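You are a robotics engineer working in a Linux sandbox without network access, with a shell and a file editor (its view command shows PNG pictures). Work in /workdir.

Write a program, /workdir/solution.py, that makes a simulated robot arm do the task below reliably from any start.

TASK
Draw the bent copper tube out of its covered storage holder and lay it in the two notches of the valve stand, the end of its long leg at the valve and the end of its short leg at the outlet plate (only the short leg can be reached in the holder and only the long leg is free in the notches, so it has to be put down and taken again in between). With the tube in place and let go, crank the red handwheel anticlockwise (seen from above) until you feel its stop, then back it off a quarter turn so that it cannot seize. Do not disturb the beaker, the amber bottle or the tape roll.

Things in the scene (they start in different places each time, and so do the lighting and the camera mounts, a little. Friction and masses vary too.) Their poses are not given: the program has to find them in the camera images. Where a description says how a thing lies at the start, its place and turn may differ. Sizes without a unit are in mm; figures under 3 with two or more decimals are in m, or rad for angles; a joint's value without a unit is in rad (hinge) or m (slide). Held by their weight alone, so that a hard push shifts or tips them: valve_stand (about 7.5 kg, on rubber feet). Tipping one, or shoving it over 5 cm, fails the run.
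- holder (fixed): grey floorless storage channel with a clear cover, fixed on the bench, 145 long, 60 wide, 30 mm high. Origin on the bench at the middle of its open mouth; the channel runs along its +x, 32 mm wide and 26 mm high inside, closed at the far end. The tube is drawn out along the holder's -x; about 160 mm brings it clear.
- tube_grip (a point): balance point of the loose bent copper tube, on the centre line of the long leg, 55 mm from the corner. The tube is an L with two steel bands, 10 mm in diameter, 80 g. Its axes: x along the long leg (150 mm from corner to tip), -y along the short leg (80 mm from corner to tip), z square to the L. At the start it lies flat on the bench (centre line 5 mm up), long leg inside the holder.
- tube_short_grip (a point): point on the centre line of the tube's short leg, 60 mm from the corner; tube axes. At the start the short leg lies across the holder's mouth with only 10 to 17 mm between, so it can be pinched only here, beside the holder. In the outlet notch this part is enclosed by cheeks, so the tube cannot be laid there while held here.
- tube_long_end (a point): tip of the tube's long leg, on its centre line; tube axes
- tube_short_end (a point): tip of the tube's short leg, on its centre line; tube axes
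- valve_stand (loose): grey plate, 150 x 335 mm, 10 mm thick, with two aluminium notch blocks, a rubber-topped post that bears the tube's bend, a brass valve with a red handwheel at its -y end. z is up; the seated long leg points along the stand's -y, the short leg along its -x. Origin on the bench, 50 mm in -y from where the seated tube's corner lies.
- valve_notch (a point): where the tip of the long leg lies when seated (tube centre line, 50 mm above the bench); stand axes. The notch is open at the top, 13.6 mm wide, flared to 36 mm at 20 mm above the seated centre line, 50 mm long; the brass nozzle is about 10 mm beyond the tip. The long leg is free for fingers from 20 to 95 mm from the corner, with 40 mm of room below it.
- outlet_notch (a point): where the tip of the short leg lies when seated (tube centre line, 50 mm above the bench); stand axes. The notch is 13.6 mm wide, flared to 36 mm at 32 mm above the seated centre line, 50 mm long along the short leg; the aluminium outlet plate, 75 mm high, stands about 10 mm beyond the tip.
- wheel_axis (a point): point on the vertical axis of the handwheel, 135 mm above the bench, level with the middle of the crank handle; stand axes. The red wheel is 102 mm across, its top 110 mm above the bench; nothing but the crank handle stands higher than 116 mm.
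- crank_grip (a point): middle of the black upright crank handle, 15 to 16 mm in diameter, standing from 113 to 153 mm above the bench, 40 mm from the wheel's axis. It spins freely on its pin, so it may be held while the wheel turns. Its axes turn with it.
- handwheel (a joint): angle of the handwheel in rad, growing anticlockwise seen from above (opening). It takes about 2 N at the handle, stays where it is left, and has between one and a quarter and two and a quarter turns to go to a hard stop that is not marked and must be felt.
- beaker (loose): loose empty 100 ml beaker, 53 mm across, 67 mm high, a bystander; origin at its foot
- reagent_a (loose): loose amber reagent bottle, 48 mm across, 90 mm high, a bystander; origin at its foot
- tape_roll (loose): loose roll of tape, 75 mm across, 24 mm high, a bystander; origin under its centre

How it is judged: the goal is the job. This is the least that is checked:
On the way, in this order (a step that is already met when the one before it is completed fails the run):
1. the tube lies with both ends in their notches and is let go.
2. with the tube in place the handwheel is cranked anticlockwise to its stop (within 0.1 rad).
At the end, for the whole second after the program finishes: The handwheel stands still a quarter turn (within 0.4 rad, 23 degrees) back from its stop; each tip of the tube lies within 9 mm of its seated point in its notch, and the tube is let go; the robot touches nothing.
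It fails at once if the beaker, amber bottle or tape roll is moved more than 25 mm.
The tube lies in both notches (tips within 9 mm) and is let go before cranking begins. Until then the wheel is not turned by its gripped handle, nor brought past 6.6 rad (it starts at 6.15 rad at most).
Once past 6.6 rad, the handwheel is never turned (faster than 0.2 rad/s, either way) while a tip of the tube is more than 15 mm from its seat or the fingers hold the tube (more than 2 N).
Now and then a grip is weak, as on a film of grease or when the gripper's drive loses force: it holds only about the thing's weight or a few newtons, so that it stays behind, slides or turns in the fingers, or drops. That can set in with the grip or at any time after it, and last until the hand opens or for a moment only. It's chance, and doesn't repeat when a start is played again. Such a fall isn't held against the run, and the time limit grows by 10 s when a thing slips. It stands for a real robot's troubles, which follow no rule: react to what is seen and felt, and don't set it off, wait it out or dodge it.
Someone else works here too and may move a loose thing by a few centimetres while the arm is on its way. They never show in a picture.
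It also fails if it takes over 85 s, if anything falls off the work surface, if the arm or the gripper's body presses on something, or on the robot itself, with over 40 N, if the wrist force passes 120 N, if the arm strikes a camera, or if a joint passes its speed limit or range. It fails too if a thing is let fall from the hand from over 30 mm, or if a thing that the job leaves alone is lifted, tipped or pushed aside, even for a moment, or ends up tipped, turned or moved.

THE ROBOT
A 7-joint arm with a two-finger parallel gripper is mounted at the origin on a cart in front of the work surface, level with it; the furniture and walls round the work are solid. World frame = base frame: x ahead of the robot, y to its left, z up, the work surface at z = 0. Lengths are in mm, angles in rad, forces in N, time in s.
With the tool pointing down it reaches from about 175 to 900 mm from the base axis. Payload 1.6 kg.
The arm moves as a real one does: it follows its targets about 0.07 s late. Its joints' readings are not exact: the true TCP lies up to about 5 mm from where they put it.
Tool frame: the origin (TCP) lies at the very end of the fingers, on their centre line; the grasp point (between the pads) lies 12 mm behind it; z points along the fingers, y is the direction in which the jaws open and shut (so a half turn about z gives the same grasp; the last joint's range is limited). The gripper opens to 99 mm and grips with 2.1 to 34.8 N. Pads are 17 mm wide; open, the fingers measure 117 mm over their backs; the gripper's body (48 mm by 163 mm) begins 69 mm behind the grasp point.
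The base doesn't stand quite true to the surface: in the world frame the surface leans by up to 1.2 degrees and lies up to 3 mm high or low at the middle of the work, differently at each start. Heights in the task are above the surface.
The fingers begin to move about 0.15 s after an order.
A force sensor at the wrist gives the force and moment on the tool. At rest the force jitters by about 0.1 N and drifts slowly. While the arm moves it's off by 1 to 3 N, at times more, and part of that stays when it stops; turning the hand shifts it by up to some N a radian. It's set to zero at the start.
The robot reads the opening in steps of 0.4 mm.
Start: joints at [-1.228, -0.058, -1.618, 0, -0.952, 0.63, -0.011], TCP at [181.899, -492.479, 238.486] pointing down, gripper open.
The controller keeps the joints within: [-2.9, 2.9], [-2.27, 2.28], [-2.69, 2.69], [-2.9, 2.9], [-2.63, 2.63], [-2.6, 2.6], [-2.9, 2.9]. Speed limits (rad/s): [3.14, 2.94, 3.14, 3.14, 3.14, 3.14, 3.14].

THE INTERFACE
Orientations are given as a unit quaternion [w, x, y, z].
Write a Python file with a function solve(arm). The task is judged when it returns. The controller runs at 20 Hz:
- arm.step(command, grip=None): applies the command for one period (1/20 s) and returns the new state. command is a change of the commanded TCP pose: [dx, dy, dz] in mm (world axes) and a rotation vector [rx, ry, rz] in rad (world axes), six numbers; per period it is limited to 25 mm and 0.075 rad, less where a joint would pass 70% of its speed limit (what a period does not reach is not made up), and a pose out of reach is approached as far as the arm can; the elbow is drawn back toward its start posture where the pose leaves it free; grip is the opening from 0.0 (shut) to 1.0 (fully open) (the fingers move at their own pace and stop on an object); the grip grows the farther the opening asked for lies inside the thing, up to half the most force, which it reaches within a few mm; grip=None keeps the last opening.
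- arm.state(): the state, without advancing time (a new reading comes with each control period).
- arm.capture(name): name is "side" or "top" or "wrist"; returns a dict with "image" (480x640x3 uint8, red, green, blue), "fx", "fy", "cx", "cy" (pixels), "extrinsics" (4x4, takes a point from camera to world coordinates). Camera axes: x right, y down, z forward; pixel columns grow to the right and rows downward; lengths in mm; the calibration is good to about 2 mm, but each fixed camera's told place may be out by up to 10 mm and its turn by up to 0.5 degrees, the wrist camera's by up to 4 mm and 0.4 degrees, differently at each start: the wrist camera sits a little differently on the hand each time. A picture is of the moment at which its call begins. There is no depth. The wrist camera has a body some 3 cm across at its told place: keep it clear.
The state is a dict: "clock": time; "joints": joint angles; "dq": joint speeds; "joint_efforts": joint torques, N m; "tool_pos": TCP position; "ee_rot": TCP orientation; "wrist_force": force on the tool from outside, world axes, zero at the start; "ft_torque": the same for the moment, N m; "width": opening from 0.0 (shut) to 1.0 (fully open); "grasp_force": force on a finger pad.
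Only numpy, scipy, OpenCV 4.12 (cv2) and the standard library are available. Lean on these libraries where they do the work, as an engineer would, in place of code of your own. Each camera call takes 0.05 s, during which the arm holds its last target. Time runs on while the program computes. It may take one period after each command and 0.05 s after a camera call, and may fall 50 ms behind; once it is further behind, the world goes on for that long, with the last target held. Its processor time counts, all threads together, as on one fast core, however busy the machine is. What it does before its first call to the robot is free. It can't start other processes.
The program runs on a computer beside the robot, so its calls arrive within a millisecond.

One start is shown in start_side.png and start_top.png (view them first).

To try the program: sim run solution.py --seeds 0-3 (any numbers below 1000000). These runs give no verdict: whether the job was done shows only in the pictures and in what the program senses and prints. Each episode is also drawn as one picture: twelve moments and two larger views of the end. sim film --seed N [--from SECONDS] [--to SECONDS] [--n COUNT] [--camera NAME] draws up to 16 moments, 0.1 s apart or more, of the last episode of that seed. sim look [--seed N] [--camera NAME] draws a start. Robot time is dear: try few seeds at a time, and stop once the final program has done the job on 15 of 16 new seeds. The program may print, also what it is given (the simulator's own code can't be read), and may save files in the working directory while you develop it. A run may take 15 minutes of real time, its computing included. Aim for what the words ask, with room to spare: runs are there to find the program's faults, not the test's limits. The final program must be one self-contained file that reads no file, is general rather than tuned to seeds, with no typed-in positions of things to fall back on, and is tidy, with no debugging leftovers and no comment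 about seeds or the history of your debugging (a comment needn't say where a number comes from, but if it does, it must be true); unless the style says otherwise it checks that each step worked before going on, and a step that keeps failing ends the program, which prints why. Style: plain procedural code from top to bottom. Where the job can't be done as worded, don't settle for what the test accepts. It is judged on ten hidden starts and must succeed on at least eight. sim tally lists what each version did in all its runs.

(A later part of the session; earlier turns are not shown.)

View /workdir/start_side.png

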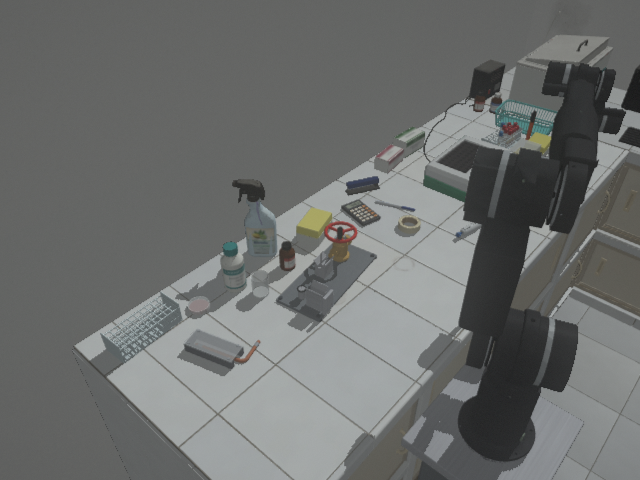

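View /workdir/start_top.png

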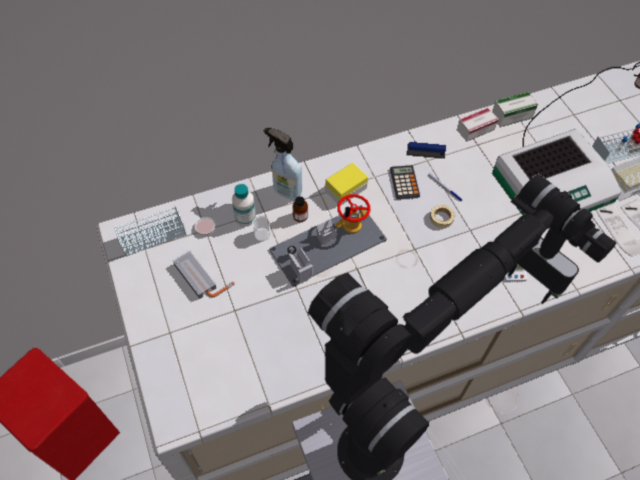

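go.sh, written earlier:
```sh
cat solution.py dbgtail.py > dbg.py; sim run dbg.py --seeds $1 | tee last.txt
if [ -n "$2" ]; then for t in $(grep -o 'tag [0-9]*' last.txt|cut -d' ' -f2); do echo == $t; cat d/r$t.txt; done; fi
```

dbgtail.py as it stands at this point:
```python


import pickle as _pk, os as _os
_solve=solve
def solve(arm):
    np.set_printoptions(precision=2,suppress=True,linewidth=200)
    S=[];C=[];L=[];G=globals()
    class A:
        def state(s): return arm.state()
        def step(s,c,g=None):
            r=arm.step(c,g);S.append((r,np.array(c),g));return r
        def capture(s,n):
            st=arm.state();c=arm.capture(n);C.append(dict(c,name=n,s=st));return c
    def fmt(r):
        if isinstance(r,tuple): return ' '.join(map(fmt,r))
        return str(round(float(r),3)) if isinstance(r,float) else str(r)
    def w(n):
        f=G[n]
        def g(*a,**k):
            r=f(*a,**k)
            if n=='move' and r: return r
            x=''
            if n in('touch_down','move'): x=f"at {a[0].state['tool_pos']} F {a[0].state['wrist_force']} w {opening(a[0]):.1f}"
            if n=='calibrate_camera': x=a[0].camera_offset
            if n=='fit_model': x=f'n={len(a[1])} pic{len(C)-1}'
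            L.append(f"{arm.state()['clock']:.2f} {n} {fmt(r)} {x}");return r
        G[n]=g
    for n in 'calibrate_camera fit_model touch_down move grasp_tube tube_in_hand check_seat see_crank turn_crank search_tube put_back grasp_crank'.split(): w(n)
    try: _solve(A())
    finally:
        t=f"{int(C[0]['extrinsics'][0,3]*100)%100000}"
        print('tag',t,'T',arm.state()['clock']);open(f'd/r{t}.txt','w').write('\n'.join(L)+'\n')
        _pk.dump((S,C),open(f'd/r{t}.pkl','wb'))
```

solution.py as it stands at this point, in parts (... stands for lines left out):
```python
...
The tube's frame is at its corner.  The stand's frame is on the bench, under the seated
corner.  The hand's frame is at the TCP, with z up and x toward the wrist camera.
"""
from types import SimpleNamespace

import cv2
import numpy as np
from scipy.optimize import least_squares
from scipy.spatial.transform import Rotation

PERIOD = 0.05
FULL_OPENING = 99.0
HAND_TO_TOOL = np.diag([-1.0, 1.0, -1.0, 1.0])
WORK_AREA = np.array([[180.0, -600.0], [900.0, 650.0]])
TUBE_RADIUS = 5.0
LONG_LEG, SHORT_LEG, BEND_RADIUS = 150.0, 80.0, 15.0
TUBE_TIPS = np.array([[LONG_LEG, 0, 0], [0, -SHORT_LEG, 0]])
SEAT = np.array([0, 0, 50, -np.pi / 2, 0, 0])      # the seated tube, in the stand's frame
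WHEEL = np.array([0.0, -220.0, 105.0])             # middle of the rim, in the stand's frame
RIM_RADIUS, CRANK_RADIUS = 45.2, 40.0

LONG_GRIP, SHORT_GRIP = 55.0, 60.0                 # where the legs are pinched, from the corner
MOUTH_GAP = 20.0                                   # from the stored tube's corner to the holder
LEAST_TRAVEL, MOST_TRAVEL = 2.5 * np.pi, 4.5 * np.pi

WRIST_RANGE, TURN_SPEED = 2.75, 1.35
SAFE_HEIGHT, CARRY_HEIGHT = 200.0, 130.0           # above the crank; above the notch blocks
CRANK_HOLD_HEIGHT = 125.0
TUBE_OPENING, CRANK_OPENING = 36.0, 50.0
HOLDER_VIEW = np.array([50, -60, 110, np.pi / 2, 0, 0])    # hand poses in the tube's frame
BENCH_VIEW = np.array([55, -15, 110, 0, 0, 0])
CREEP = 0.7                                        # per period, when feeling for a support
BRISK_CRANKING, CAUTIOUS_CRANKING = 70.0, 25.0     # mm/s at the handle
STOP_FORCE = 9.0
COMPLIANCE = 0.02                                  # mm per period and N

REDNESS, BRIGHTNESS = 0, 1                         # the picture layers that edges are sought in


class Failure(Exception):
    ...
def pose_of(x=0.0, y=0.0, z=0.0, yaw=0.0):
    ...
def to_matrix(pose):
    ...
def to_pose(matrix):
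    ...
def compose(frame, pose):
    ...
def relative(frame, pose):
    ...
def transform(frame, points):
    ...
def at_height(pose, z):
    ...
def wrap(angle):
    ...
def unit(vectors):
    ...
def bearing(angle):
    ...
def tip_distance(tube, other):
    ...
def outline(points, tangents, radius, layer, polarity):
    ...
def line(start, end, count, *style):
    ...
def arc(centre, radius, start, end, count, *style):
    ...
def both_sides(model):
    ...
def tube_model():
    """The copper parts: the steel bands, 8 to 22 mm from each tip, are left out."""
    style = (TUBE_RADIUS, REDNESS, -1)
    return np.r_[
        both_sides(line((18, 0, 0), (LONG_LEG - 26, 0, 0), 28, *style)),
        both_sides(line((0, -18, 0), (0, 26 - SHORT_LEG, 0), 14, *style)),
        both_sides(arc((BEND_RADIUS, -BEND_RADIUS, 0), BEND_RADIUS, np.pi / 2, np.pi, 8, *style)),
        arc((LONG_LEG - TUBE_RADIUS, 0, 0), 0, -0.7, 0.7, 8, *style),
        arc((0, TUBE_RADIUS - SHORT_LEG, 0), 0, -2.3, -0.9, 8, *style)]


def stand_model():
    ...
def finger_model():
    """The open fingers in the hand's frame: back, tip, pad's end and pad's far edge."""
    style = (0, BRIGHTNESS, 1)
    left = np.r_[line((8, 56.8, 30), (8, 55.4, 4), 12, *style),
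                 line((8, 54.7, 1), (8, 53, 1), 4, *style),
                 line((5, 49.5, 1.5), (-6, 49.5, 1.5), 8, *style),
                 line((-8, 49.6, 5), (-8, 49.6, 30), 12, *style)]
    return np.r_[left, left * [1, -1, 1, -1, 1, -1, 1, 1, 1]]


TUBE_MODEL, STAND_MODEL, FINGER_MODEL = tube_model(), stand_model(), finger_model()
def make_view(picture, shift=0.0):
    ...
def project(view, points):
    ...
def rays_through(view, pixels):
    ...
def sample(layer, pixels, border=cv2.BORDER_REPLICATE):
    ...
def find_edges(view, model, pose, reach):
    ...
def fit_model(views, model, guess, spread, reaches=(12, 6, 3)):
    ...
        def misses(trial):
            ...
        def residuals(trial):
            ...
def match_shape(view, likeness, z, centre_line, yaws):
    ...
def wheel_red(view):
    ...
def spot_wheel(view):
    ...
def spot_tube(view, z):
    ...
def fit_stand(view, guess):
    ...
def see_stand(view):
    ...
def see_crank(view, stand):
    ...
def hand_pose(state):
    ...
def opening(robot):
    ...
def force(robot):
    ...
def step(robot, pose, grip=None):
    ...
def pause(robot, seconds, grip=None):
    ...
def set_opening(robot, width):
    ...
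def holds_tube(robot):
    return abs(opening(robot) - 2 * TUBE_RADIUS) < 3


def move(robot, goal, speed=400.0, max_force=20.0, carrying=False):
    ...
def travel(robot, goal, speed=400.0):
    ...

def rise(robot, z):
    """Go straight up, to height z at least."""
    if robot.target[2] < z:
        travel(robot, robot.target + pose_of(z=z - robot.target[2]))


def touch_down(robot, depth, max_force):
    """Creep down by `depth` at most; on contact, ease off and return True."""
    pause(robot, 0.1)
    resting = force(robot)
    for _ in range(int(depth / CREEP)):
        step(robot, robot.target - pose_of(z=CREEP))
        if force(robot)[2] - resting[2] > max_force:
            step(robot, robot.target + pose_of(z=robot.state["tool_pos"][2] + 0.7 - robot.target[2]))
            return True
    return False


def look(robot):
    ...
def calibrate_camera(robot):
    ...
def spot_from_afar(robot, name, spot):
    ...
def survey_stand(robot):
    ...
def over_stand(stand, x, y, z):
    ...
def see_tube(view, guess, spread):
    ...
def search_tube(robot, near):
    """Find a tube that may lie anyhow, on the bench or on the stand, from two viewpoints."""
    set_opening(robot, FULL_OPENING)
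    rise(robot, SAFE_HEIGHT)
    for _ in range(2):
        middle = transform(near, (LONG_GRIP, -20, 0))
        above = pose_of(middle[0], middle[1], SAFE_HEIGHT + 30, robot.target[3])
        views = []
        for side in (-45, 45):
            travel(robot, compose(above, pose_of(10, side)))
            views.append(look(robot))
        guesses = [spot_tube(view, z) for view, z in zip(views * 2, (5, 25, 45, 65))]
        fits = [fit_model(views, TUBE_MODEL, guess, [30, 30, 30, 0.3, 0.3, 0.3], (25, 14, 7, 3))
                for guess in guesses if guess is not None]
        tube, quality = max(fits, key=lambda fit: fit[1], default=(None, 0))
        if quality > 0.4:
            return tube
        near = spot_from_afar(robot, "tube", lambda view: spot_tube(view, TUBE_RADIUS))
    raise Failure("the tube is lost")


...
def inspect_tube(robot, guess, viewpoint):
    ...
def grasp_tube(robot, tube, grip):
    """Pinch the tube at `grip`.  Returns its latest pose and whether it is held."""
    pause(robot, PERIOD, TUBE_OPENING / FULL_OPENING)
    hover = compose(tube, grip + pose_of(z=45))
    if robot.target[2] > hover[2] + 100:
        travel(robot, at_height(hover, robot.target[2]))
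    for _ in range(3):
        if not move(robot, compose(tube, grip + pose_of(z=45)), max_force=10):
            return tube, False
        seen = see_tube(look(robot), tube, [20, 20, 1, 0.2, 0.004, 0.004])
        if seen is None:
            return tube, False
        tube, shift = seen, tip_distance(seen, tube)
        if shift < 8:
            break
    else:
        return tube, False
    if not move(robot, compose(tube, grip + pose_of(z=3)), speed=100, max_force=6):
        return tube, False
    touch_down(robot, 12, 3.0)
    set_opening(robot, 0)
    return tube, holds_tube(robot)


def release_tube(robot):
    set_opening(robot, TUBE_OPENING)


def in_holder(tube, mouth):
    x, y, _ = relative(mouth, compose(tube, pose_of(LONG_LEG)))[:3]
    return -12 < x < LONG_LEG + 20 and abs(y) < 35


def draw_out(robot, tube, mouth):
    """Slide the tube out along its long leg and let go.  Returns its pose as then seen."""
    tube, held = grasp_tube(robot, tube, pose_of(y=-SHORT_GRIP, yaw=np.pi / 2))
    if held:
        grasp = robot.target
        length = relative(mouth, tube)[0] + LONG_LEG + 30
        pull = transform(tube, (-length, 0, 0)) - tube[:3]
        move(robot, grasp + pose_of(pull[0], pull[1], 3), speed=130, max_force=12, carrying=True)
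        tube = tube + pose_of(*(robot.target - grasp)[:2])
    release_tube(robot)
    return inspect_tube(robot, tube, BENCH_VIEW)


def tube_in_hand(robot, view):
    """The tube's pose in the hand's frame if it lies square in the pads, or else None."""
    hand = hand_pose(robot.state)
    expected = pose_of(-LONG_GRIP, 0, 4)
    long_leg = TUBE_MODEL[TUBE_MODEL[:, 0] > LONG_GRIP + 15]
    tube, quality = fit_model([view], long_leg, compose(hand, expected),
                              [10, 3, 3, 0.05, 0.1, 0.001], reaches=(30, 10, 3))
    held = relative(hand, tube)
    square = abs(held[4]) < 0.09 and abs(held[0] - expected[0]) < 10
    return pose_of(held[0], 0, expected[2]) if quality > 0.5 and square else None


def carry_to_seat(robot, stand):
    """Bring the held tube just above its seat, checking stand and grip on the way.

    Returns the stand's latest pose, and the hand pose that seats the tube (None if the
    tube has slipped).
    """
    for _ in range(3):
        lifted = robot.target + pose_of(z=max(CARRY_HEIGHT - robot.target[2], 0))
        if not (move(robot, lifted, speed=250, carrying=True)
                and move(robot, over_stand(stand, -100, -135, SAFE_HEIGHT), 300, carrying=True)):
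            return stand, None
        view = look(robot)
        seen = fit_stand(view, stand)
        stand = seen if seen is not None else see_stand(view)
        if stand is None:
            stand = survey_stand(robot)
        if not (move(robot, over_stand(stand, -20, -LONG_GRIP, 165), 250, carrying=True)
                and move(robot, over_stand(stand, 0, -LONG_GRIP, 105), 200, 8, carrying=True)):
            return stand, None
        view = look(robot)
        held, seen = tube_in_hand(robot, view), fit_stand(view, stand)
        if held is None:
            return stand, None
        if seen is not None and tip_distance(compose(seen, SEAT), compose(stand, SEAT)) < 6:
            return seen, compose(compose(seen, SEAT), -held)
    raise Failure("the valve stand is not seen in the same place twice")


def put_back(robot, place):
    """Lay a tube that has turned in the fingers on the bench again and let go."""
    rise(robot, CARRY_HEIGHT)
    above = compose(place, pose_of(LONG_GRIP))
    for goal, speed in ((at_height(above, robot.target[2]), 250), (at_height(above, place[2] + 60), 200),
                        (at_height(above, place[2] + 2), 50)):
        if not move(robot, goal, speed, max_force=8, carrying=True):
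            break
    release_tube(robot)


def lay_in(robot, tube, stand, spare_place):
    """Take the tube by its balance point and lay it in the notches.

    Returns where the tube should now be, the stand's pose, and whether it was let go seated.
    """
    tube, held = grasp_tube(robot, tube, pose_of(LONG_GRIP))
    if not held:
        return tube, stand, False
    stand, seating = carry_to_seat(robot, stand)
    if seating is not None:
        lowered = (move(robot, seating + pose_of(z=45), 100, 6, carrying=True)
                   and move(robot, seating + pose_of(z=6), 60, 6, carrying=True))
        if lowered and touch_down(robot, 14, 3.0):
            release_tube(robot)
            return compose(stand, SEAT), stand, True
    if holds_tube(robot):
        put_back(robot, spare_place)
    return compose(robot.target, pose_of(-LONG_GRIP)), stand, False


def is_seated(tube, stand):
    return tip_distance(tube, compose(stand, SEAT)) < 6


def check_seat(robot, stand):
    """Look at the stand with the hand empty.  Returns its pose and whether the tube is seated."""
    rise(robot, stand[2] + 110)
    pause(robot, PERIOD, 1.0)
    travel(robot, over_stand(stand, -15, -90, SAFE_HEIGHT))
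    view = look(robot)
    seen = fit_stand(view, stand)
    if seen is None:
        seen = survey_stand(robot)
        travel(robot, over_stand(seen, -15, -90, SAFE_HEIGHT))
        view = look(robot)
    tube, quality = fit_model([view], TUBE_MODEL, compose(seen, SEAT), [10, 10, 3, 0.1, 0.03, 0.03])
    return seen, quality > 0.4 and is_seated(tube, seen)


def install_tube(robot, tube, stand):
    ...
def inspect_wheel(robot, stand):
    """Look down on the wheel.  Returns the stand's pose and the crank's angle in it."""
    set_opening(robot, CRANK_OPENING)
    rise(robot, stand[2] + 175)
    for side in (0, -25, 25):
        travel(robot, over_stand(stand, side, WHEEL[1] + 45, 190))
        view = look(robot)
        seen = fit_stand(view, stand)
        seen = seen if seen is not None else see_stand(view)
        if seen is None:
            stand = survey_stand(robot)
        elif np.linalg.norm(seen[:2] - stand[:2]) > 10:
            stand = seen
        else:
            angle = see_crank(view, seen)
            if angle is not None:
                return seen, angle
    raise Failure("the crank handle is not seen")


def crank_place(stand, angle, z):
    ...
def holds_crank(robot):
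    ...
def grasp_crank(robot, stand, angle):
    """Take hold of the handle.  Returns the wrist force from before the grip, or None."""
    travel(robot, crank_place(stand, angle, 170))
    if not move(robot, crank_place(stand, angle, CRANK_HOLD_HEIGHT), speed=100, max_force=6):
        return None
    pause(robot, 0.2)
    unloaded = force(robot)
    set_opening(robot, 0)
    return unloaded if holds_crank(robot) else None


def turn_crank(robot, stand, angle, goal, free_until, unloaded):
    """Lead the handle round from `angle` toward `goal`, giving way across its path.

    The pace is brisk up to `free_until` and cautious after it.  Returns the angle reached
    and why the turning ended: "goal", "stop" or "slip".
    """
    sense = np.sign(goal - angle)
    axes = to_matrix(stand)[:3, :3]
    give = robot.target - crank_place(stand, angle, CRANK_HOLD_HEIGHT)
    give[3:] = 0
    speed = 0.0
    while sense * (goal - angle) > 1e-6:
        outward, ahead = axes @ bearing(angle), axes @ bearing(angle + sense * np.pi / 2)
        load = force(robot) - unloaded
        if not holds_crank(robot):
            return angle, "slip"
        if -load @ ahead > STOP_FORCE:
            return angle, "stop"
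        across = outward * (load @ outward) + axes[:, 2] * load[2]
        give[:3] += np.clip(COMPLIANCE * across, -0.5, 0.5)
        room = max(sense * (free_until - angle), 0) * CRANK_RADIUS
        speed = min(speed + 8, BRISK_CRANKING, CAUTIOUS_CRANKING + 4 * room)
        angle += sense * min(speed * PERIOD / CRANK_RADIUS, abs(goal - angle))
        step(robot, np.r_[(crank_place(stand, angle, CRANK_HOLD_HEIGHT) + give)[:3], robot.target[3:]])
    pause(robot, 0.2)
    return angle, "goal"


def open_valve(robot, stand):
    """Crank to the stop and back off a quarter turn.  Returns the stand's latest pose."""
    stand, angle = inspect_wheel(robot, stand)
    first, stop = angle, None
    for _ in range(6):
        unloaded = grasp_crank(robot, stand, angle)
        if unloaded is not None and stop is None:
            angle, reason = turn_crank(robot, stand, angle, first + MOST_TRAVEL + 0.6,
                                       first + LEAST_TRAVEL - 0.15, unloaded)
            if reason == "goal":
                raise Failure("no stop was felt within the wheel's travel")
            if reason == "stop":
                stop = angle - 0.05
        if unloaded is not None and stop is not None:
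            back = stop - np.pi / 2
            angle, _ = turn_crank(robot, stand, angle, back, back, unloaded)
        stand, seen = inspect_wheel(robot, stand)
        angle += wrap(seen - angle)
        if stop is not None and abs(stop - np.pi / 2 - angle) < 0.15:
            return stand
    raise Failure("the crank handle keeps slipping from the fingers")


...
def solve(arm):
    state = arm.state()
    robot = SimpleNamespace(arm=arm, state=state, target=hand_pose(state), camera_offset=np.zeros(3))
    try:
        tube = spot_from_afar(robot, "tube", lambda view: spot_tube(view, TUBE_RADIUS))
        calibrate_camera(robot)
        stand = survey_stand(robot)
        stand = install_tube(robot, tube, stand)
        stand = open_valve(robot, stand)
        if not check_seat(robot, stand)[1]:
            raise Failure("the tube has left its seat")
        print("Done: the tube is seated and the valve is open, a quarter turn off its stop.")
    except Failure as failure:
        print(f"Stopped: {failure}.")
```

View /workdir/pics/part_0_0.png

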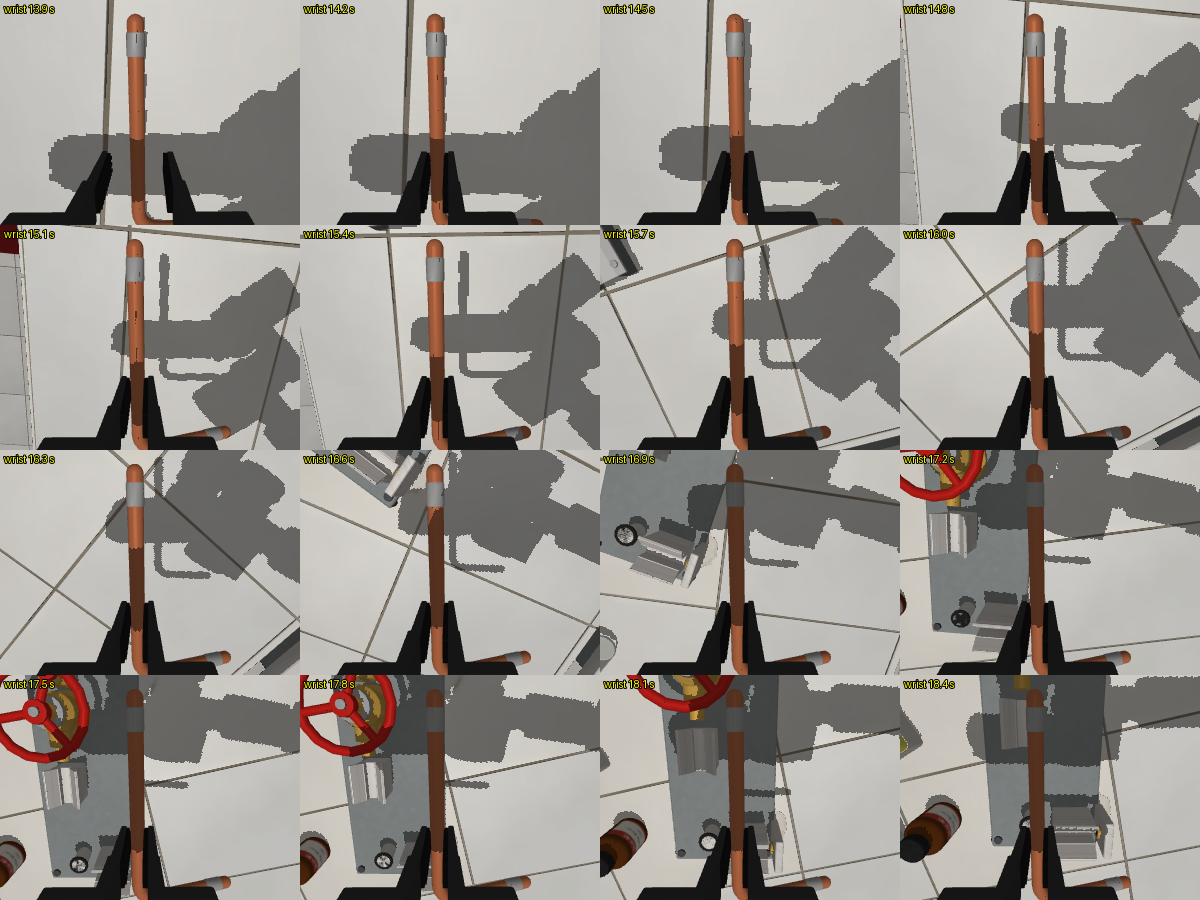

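```bash
cd /workdir; rm vis.py ctl.py; cat > ed.py <<'E'
s=open('solution.py').read()
def rep(a,b,n=1):
    global s
    assert s.count(a)>=1,a
    assert n==0 or s.count(a)==n,(a,s.count(a))
    s=s.replace(a,b)
def fn(name,new):
    global s
    i=s.index(f'def {name}(');j=s.find('\n\n\n',i)
    s=s[:i]+new.strip('\n')+(s[j:] if j>0 else '\n')
def save(): open('solution.py','w').write(s)
E
cat > e1.py <<'E'
from ed import *
rep('''line((8, 56.8, 30), (8, 55.4, 4), 12, *style),
                 line((8, 54.7, 1), (8, 53, 1), 4, *style),
                 line((5, 49.5, 1.5), (-6, 49.5, 1.5), 8, *style),
                 line((-8, 49.6, 5), (-8, 49.6, 30), 12, *style)]''','''line((8, 57.5, 30), (8, 56.1, 4), 12, *style),
                 line((8, 55.4, 1), (8, 53.7, 1), 4, *style),
                 line((5, 50.2, 1.5), (-6, 50.2, 1.5), 8, *style),
                 line((-8, 50.3, 5), (-8, 50.3, 30), 12, *style)]''')
rep('LONG_GRIP, SHORT_GRIP = 55.0','LONG_GRIP, SHORT_GRIP = 52.0')
rep('CREEP = 0.7','CREEP = 0.5')
rep('SAFE_HEIGHT, CARRY_HEIGHT = 200.0, 130.0','SAFE_HEIGHT, CARRY_HEIGHT = 195.0, 140.0')
rep('''        arc((LONG_LEG - TUBE_RADIUS''','''        line((LONG_LEG - 23, 2, 5), (LONG_LEG - 23, -2, 5), 5, 0, REDNESS, -1),
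        arc((LONG_LEG - TUBE_RADIUS''')
rep('''"""The copper parts: the steel bands, 8 to 22 mm from each tip, are left out."""''','''"""The copper parts: the steel bands, 9 to 23 mm from each tip, are left out."""''')
fn('spot_tube','''
def copper(view):
    redness = view.layers[REDNESS]
    right_hue = np.abs(view.yellowness - 0.6 * redness) < 0.06 + 0.25 * redness
    return np.clip(redness / 0.25, 0, 1) * (right_hue & (view.layers[BRIGHTNESS] > 3.4))


def spot_tube(view, z=TUBE_RADIUS):
    """Rough pose of the tube if it lies level at height z, or None."""
    yaws = np.radians(range(0, 360, 5))
    pose, score = match_shape(view, copper(view), z, TUBE_MODEL[:, :3], yaws)
    return pose if score > 0.2 else None
''')
rep('lambda view: spot_tube(view, TUBE_RADIUS)','spot_tube',2)
fn('see_crank','''
def see_spoke(view, stand):
    """The angle, in the stand's frame, of one of the wheel's three spokes."""
    angles = np.radians(np.arange(0, 360, 0.5))
    spokes = WHEEL + bearing(angles)[:, None] * np.linspace(16, 34, 10)[:, None]
    red = sample(wheel_red(view), project(view, transform(stand, spokes)), cv2.BORDER_CONSTANT)
    folded = red.mean(axis=1).reshape(3, -1).sum(axis=0)
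    return angles[gaussian_filter1d(folded, 10, mode="wrap").argmax()]


def see_crank(view, stand):
    """The crank's angle in the stand's frame (the spoke with the black handle), or None."""
    candidates = see_spoke(view, stand) + 2 * np.pi / 3 * np.arange(3)
    handle = np.concatenate([5 * bearing(np.arange(8) * np.pi / 4) + (0, 0, z)
                             for z in (20, 32, 45)])
    points = WHEEL + CRANK_RADIUS * bearing(candidates)[:, None] + handle
    pixels = project(view, transform(stand, points))
    lightness = sample(view.layers[BRIGHTNESS] + wheel_red(view), pixels)
    lightness = np.percentile(lightness, 75, axis=1)
    darkest, second = np.sort(lightness)[:2]
    return candidates[lightness.argmin()] if second - darkest > 0.2 else None
''')
rep('from scipy.optimize','from scipy.ndimage import gaussian_filter1d\nfrom scipy.optimize')
rep('return abs(opening(robot) - 2 * TUBE_RADIUS) < 3','return opening(robot) > 3')
rep('''    set_opening(robot, FULL_OPENING)
    rise(robot, SAFE_HEIGHT)
''','''    set_opening(robot, TUBE_OPENING)
    rise(robot, SAFE_HEIGHT)
    pause(robot, PERIOD, 1.0)
''')
rep('pose_of(10, side)','pose_of(35, side)')
rep('''    set_opening(robot, 0)
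    return tube, holds_tube(robot)''','''    set_opening(robot, 0)
    return tube, abs(opening(robot) - 2 * TUBE_RADIUS) < 3''')
rep('''def release_tube(robot):
    set_opening(robot, TUBE_OPENING)


''','')
rep('release_tube(robot)','set_opening(robot, TUBE_OPENING)',0)
rep('''        move(robot, grasp + pose_of(pull[0], pull[1], 3), speed=130, max_force=12, carrying=True)
''','''        move(robot, grasp + pose_of(z=2), speed=50)
        move(robot, grasp + pose_of(pull[0], pull[1], 4), speed=120, max_force=12, carrying=True)
        touch_down(robot, 10)
''')
rep('touch_down(robot, 12, 3.0)','touch_down(robot, 12)')
rep('def touch_down(robot, depth, max_force)','def touch_down(robot, depth)')
rep('resting[2] > max_force','resting[2] > TOUCH_FORCE')
rep('STOP_FORCE = 9.0','TOUCH_FORCE, STOP_FORCE, JAM_FORCE = 3.0, 9.0, 25.0')
fn('tube_in_hand','''
def tube_in_hand(robot, view):
    """The tube's pose in the hand's frame, or None if it has turned too far to be seated."""
    hand = hand_pose(robot.state)
    long_leg = TUBE_MODEL[TUBE_MODEL[:, 0] > LONG_GRIP + 15]
    tube, quality = fit_model([view], long_leg, compose(hand, pose_of(-LONG_GRIP, 0, GRIP_DEPTH)),
                              [10, 3, 2, 0.05, 0.1, 0.001], reaches=(30, 10, 3))
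    along, _, _, _, pitch, _ = relative(hand, tube)
    if quality < 0.4 or abs(pitch) > 0.15 or abs(along + LONG_GRIP) > 10:
        return None
    held = pose_of(along, 0, GRIP_DEPTH)
    # The short leg must show beside the fingers, somewhere between level and a slight droop.
    droops = np.linspace(-0.2, MAX_DROOP, 40)[:, None]
    short_leg = np.stack(np.broadcast_arrays(np.linspace(-2, 8, 6), -75 * np.cos(droops),
                                             -75 * np.sin(droops)), axis=-1)
    pixels = project(view, transform(compose(hand, held), short_leg))
    return held if (sample(copper(view), pixels, cv2.BORDER_CONSTANT) > 0.7).sum() >= 4 else None
''')
rep('MOUTH_GAP =','''GRIP_DEPTH = 4.0                                   # of the tube's centre line above the TCP
MAX_DROOP = 0.35                                   # of the short leg, which the notch still rights
MOUTH_GAP =''')
rep('''        stand = seen if seen is not None else see_stand(view)
        if stand is None:
            stand = survey_stand(robot)
        if not (move(robot, over_stand(stand, -20, -LONG_GRIP, 165), 250, carrying=True)
                and move(robot, over_stand(stand, 0, -LONG_GRIP, 105), 200, 8, carrying=True)):''','''        seen = seen if seen is not None else see_stand(view)
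        if tube_in_hand(robot, view) is None:
            return (stand if seen is None else seen), None
        if seen is None:
            stand = survey_stand(robot)
            continue
        stand = seen
        if not (move(robot, over_stand(stand, -40, -LONG_GRIP, 165), 250, carrying=True)
                and move(robot, over_stand(stand, 0, -LONG_GRIP, 120), 200, 8, carrying=True)):''')
fn('put_back','''
def put_back(robot, place):
    """Lay a tube that has turned in the fingers on the bench again and let go.

    The hand comes down aslant, so that the bench rolls a hanging short leg back to level.
    """
    rise(robot, 165)
    start = compose(place, pose_of(LONG_GRIP, -50, 90))
    if (move(robot, at_height(start, robot.target[2]), 300, carrying=True)
            and move(robot, start, 200, carrying=True)):
        move(robot, compose(place, pose_of(LONG_GRIP, 0, 3)), 80, 15, carrying=True)
        touch_down(robot, 12)
    if holds_tube(robot) and robot.target[2] > place[2] + 25:
        raise Failure("the tube cannot be put down")
    set_opening(robot, TUBE_OPENING)
''')
rep('''        lowered = (move(robot, seating + pose_of(z=45), 100, 6, carrying=True)
                   and move(robot, seating + pose_of(z=6), 60, 6, carrying=True))
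        if lowered and touch_down(robot, 14, 3.0):''','''        lowered = (move(robot, seating + pose_of(z=55), 100, 8, carrying=True)
                   and move(robot, seating + pose_of(z=5), 60, 8, carrying=True))
        if lowered and touch_down(robot, 12):''')
rep('''def is_seated(tube, stand):
    return tip_distance(tube, compose(stand, SEAT)) < 6


''','')
rep('''    tube, quality = fit_model([view], TUBE_MODEL, compose(seen, SEAT), [10, 10, 3, 0.1, 0.03, 0.03])
    return seen, quality > 0.4 and is_seated(tube, seen)''','''    seat = compose(seen, SEAT)
    tube, quality = fit_model([view], TUBE_MODEL, seat, [10, 10, 1, 0.1, 0.003, 0.003])
    return seen, quality > 0.4 and tip_distance(tube, seat) < 6''')
rep('''        if not holds_crank(robot):
            return angle, "slip"
        if -load @ ahead > STOP_FORCE:
            return angle, "stop"
''','''        stalled = (robot.state["tool_pos"] - before) @ ahead < 0.3 * speed * PERIOD
        before = robot.state["tool_pos"]
        if not holds_crank(robot) or np.linalg.norm(load) > JAM_FORCE:
            return angle, "regrip"
        if stalled and -load @ ahead > STOP_FORCE:
            lead = (robot.target[:3] - before) @ ahead
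            step(robot, robot.target - pose_of(*(0.7 * lead * ahead)))
            return angle - sense * 0.7 * lead / CRANK_RADIUS, "stop"
''')
rep('    speed = 0.0\n','    speed, before = 0.0, robot.state["tool_pos"]\n')
rep('"goal", "stop" or "slip"','"goal", "stop" or "regrip"')
rep('''            if reason == "stop":
                stop = angle - 0.05
''','''            if reason == "stop" and angle > first + LEAST_TRAVEL - 0.3:
                # The handle may have crept in the pads, so the spokes tell the true angle.
                angle += wrap(3 * (see_spoke(look(robot), stand) - angle)) / 3
                stop = angle
''')
save()
E
python3 e1.py; python3 - <<'E'
s=open('/workdir/dbgtail.py').read()
s=s.replace("see_crank turn","see_crank see_spoke turn")
open('/workdir/dbgtail.py','w').write(s)
E
bash go.sh 1-4 v
```

```text
seed 1: ran (43.96 s, 0.46 s of it while the program computed)
  peaks (forces smoothed over 0.04 s; joint_speed as a share of its limit): {'wrist_N': 12.89, 'joint_speed': 0.41}
  printed:
    Done: the tube is seated and the valve is open, a quarter turn off its stop.
    tag 68832 T 42.6083
seed 2: ran (43.58 s, 0.53 s of it while the program computed)
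  peaks (forces smoothed over 0.04 s; joint_speed as a share of its limit): {'wrist_N': 12.82, 'joint_speed': 0.42}; upsets: ['valve_stand was moved 19 mm at 4.0 s']
  printed:
    Done: the tube is seated and the valve is open, a quarter turn off its stop.
    tag 64365 T 42.2333
seed 3: ran (44.33 s, 0.47 s of it while the program computed)
  peaks (forces smoothed over 0.04 s; joint_speed as a share of its limit): {'wrist_N': 12.6, 'joint_speed': 0.4}; upsets: ['valve_stand was moved 25 mm at 2.9 s']
  printed:
    Done: the tube is seated and the valve is open, a quarter turn off its stop.
    tag 63037 T 42.975
seed 4: ran (43.39 s, 0.54 s of it while the program computed)
  peaks (forces smoothed over 0.04 s; joint_speed as a share of its limit): {'wrist_N': 13.2, 'joint_speed': 0.42}
  printed:
    Done: the tube is seated and the valve is open, a quarter turn off its stop.
    tag 68302 T 42.0417
seed 1 drawn, picture: /workdir/pics/film_9_1.png
seed 2 drawn, picture: /workdir/pics/film_9_2.png
seed 3 drawn, picture: /workdir/pics/film_9_3.png
seed 4 drawn, picture: /workdir/pics/film_9_4.png
4 run
== 68832
0.53 fit_model [ 183.   -488.68  238.02   -1.21    0.      0.  ] 1.0 n=72 pic1
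0.53 calibrate_camera None [ 2.73 -2.31  0.01]
2.62 fit_model [646.58  11.31  -2.91   0.01   0.02   0.  ] 0.816 n=252 pic3
5.03 fit_model [571.35 274.39   4.46   5.78   0.    -0.  ] 0.0 n=121 pic4
5.11 fit_model [586.2  265.72   0.77   5.77   0.    -0.01] 1.0 n=121 pic4
5.86 fit_model [586.67 265.08   0.42   5.78   0.01  -0.01] 1.0 n=121 pic5
7.36 touch_down True at [557.79 212.29  -1.46] F [-1.98  1.08  8.46] w 36.0
7.71 grasp_tube [586.67 265.08   0.42   5.78   0.01  -0.01] True 
9.86 touch_down True at [417.37 290.71   1.56] F [-1.93  1.17  8.68] w 9.3
12.56 fit_model [446.13 345.4    3.86   5.77   0.01  -0.01] 0.918 n=121 pic6
13.31 fit_model [446.25 345.     4.35   5.77   0.01  -0.01] 0.878 n=121 pic7
15.01 touch_down True at [491.84 319.2   -0.67] F [-1.16 -0.26  8.14] w 36.0
15.36 grasp_tube [446.25 345.     4.35   5.77   0.01  -0.01] True 
18.36 fit_model [646.26  10.57  -2.98   0.01   0.02   0.  ] 0.645 n=252 pic8
18.36 fit_model [549.74 -74.02 196.86  -1.56  -0.02  -0.  ] 1.0 n=43 pic8
18.36 tube_in_hand [-51.84   0.     4.     0.     0.     0.  ] 
19.96 fit_model [648.93   9.29 120.89  -1.57  -0.02   0.  ] 1.0 n=43 pic9
19.96 tube_in_hand [-51.8   0.    4.    0.    0.    0. ] 
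19.96 fit_model [645.78  10.46  -3.18   0.01   0.02   0.01] 0.615 n=252 pic9
22.11 touch_down True at [647.46 -42.15  42.64] F [-1.02  0.47  5.81] w 9.3
23.96 fit_model [646.42  11.    -3.73   0.01   0.02   0.  ] 0.75 n=252 pic10
23.96 fit_model [646.82  10.81  46.82  -1.56   0.    -0.02] 0.837 n=121 pic10
23.96 check_seat [646.42  11.    -3.73   0.01   0.02   0.  ] True 
25.26 fit_model [646.92  10.88  -3.04   0.01   0.02   0.  ] 0.73 n=252 pic11
25.26 see_spoke 1.99 
25.26 see_crank 1.99 
26.91 grasp_crank [-0.3  -0.12 -0.01] 
38.66 turn_crank 14.004 stop 
38.81 see_spoke 1.431 
40.21 turn_crank 12.427 goal 
41.81 fit_model [646.98  10.92  -3.18   0.01   0.02   0.  ] 0.78 n=252 pic13
41.81 see_spoke 1.92 
41.81 see_crank 6.109 
42.61 fit_model [646.35  10.98  -3.86   0.01   0.02   0.  ] 0.724 n=252 pic14
42.61 fit_model [646.76  10.84  46.69  -1.56   0.    -0.02] 0.837 n=121 pic14
42.61 check_seat [646.35  10.98  -3.86   0.01   0.02   0.  ] True 
== 64365
0.56 fit_model [ 179.49 -488.77  237.09   -1.22    0.      0.  ] 1.0 n=72 pic1
0.56 calibrate_camera None [4.18 1.02 1.16]
2.51 fit_model [516.8   34.72  -0.55   0.05  -0.     0.01] 0.807 n=252 pic3
5.26 fit_model [499.76 236.59   7.87   6.19  -0.     0.  ] 0.102 n=121 pic4
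5.33 fit_model [478.41 238.41   5.03   6.19  -0.01   0.  ] 1.0 n=121 pic4
6.18 fit_model [478.65 237.2    4.54   6.19  -0.01   0.  ] 1.0 n=121 pic5
7.68 touch_down True at [473.11 177.29   1.15] F [-1.86 -0.25  9.86] w 36.0
8.03 grasp_tube [478.65 237.2    4.54   6.19  -0.01   0.  ] True 
10.43 touch_down True at [313.56 192.23   1.64] F [-2.57 -0.89 11.56] w 9.3
13.23 fit_model [318.18 253.2    5.6    6.19  -0.01   0.  ] 0.959 n=121 pic6
13.98 fit_model [318.27 253.04   6.01   6.19  -0.01   0.  ] 0.878 n=121 pic7
15.63 touch_down True at [370.09 247.94   1.88] F [-2.49 -1.11 11.4 ] w 36.0
15.98 grasp_tube [318.27 253.04   6.01   6.19  -0.01   0.  ] True 
18.63 fit_model [511.36  32.81   7.16   0.05  -0.02   0.  ] 0.145 n=252 pic8
18.68 fit_model [532.19  24.82  -0.92   0.05   0.01   0.01] 0.767 n=252 pic8
18.68 fit_model [420.26 -55.33 195.36  -1.52  -0.01  -0.  ] 1.0 n=43 pic8
18.68 tube_in_hand [-52.04   0.     4.     0.     0.     0.  ] 
20.28 fit_model [532.63  22.86 121.73  -1.52  -0.02   0.  ] 1.0 n=43 pic9
20.28 tube_in_hand [-51.9   0.    4.    0.    0.    0. ] 
20.28 fit_model [532.32  26.19  -0.87   0.05   0.     0.02] 0.596 n=252 pic9
22.43 touch_down True at [535.27 -26.79  44.01] F [-1.17 -0.08  7.45] w 9.3
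24.28 fit_model [532.73  26.18  -1.94   0.05   0.     0.02] 0.75 n=252 pic10
24.28 fit_model [532.35  25.69  48.57  -1.52   0.02  -0.  ] 0.837 n=121 pic10
24.28 check_seat [532.73  26.18  -1.94   0.05   0.     0.02] True 
25.58 fit_model [533.66  25.77  -1.48   0.05   0.     0.01] 0.809 n=252 pic11
25.58 see_spoke 0.349 
25.58 see_crank 2.443 
27.23 grasp_crank [-0.11 -0.33  0.23] 
38.28 turn_crank 14.013 stop 
38.43 see_spoke 1.431 
39.83 turn_crank 12.427 goal 
41.43 fit_model [533.59  25.63  -1.58   0.05  -0.     0.01] 0.764 n=252 pic13
41.43 see_spoke 1.92 
41.43 see_crank 6.109 
42.23 fit_model [532.64  26.11  -2.04   0.05   0.     0.02] 0.776 n=252 pic14
42.23 fit_model [532.27  25.61  48.56  -1.52   0.02  -0.  ] 0.837 n=121 pic14
42.23 check_seat [532.64  26.11  -2.04   0.05   0.     0.02] True 
== 63037
0.57 fit_model [ 181.02 -491.35  238.97   -1.21    0.      0.  ] 1.0 n=72 pic1
0.57 calibrate_camera None [ 0.91  0.48 -1.14]
2.42 fit_model [553.32  -9.94  -4.31  -0.05  -0.02   0.01] 0.737 n=252 pic3
5.02 fit_model [440.26 344.06  -0.52   6.05  -0.01   0.  ] 1.0 n=121 pic4
5.82 fit_model [440.74 343.29  -0.99   6.05  -0.01   0.  ] 1.0 n=121 pic5
7.47 touch_down True at [427.23 284.46  -5.08] F [-3.14 -1.39  9.44] w 36.0
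7.82 grasp_tube [440.74 343.29  -0.99   6.05  -0.01   0.  ] True 
10.47 touch_down True at [270.89 321.2   -6.87] F [-2.17 -1.97  9.72] w 9.3
13.27 fit_model [283.34 381.82  -3.48   6.05  -0.01   0.  ] 0.857 n=121 pic6
14.02 fit_model [283.64 381.3   -2.99   6.05  -0.01   0.  ] 0.878 n=121 pic7
15.67 touch_down True at [334.4  369.03  -6.36] F [-2.18 -1.95  9.75] w 36.0
16.02 grasp_tube [283.64 381.3   -2.99   6.05  -0.01   0.  ] True 
19.27 fit_model [538.67  -7.72  -3.28   0.    -0.01   0.  ] 0.179 n=252 pic8
19.32 fit_model [539.99   9.54  -4.88  -0.05  -0.02   0.  ] 0.639 n=252 pic8
19.32 fit_model [444.78 -90.87 191.08  -1.62  -0.02  -0.  ] 1.0 n=43 pic8
19.32 tube_in_hand [-51.89   0.     4.     0.     0.     0.  ] 
20.98 fit_model [537.72   8.38 119.34  -1.62  -0.03   0.  ] 1.0 n=43 pic9
20.98 tube_in_hand [-51.8   0.    4.    0.    0.    0. ] 
20.98 fit_model [538.97  10.26  -5.14  -0.05  -0.02   0.02] 0.673 n=252 pic9
23.07 touch_down True at [536.09 -42.66  41.06] F [-1.3   0.33  7.29] w 9.3
24.93 fit_model [539.92  10.61  -5.43  -0.05  -0.02   0.01] 0.829 n=252 pic10
24.93 fit_model [538.71  10.02  45.36  -1.62   0.01   0.01] 0.816 n=121 pic10
24.93 check_seat [539.92  10.61  -5.43  -0.05  -0.02   0.01] True 
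26.23 fit_model [540.37  10.7   -4.6   -0.05  -0.02   0.01] 0.742 n=252 pic11
26.23 see_spoke 0.34 
26.23 see_crank 2.435 
27.98 grasp_crank [ 0.12 -0.16 -0.38] 
39.02 turn_crank 14.007 stop 
39.17 see_spoke 1.431 
40.58 turn_crank 12.427 goal 
42.17 fit_model [540.29  10.67  -4.2   -0.05  -0.02   0.01] 0.798 n=252 pic13
42.17 see_spoke 1.929 
42.17 see_crank 6.117 
42.98 fit_model [539.89  10.66  -5.52  -0.05  -0.02   0.01] 0.776 n=252 pic14
42.98 fit_model [538.6   10.01  45.24  -1.61   0.01   0.01] 0.837 n=121 pic14
42.98 check_seat [539.89  10.66  -5.52  -0.05  -0.02   0.01] True 
== 68302
0.62 fit_model [ 181.08 -491.6   234.03   -1.21    0.      0.  ] 1.0 n=72 pic1
0.62 calibrate_camera None [0.66 0.46 3.79]
2.57 fit_model [674.67 -21.92   0.5   -0.36   0.01  -0.  ] 0.789 n=252 pic3
5.32 fit_model [507.53 291.76  16.39   6.17   0.    -0.  ] 0.612 n=121 pic4
5.39 fit_model [511.78 290.65   3.78   6.17  -0.    -0.  ] 1.0 n=121 pic4
6.14 fit_model [512.32 290.1    3.27   6.18   0.    -0.01] 1.0 n=121 pic5
7.59 touch_down True at [506.11 230.06   1.47] F [ 0.26 -0.05  8.4 ] w 36.0
7.94 grasp_tube [512.32 290.1    3.27   6.18   0.    -0.01] True 
10.09 touch_down True at [346.51 247.58   4.43] F [ 0.28 -0.04  7.17] w 9.3
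12.79 fit_model [351.98 308.99   6.66   6.17   0.    -0.01] 0.898 n=121 pic6
13.54 fit_model [352.24 308.51   7.22   6.17   0.    -0.01] 0.918 n=121 pic7
15.24 touch_down True at [404.1  302.41   2.27] F [-0.8  -1.69  9.32] w 36.0
15.59 grasp_tube [352.24 308.51   7.22   6.17   0.    -0.01] True 
18.49 fit_model [672.68 -23.78   2.06  -0.36   0.02  -0.02] 0.658 n=252 pic8
18.49 fit_model [553.82 -65.83 200.01  -1.93  -0.02  -0.  ] 1.0 n=43 pic8
18.49 tube_in_hand [-51.74   0.     4.     0.     0.     0.  ] 
20.09 fit_model [675.49 -23.55 126.92  -1.93  -0.02   0.  ] 1.0 n=43 pic9
20.09 tube_in_hand [-51.71   0.     4.     0.     0.     0.  ] 
20.09 fit_model [674.27 -22.71  -1.02  -0.36   0.01  -0.  ] 0.654 n=252 pic9
22.24 touch_down True at [657.07 -71.71  46.21] F [-0.86  0.88  6.06] w 9.3
24.04 fit_model [674.59 -22.32  -0.93  -0.36   0.01  -0.  ] 0.724 n=252 pic10
24.04 fit_model [675.14 -22.2   49.65  -1.93  -0.    -0.01] 0.837 n=121 pic10
24.04 check_seat [674.59 -22.32  -0.93  -0.36   0.01  -0.  ] True 
25.34 fit_model [674.9  -22.4    0.01  -0.36   0.01  -0.01] 0.76 n=252 pic11
25.34 see_spoke 0.34 
25.34 see_crank 2.435 
27.04 grasp_crank [-0.31  0.45  0.1 ] 
38.09 turn_crank 14.006 stop 
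38.24 see_spoke 1.431 
39.64 turn_crank 12.427 goal 
41.24 fit_model [674.99 -22.54  -0.52  -0.36   0.01  -0.01] 0.667 n=252 pic13
41.24 see_spoke 1.92 
41.24 see_crank 6.109 
42.04 fit_model [674.65 -22.22  -1.18  -0.36   0.01  -0.  ] 0.75 n=252 pic14
42.04 fit_model [675.07 -22.09  49.57  -1.93  -0.    -0.01] 0.837 n=121 pic14
42.04 check_seat [674.65 -22.22  -1.18  -0.36   0.01  -0.  ] True
```

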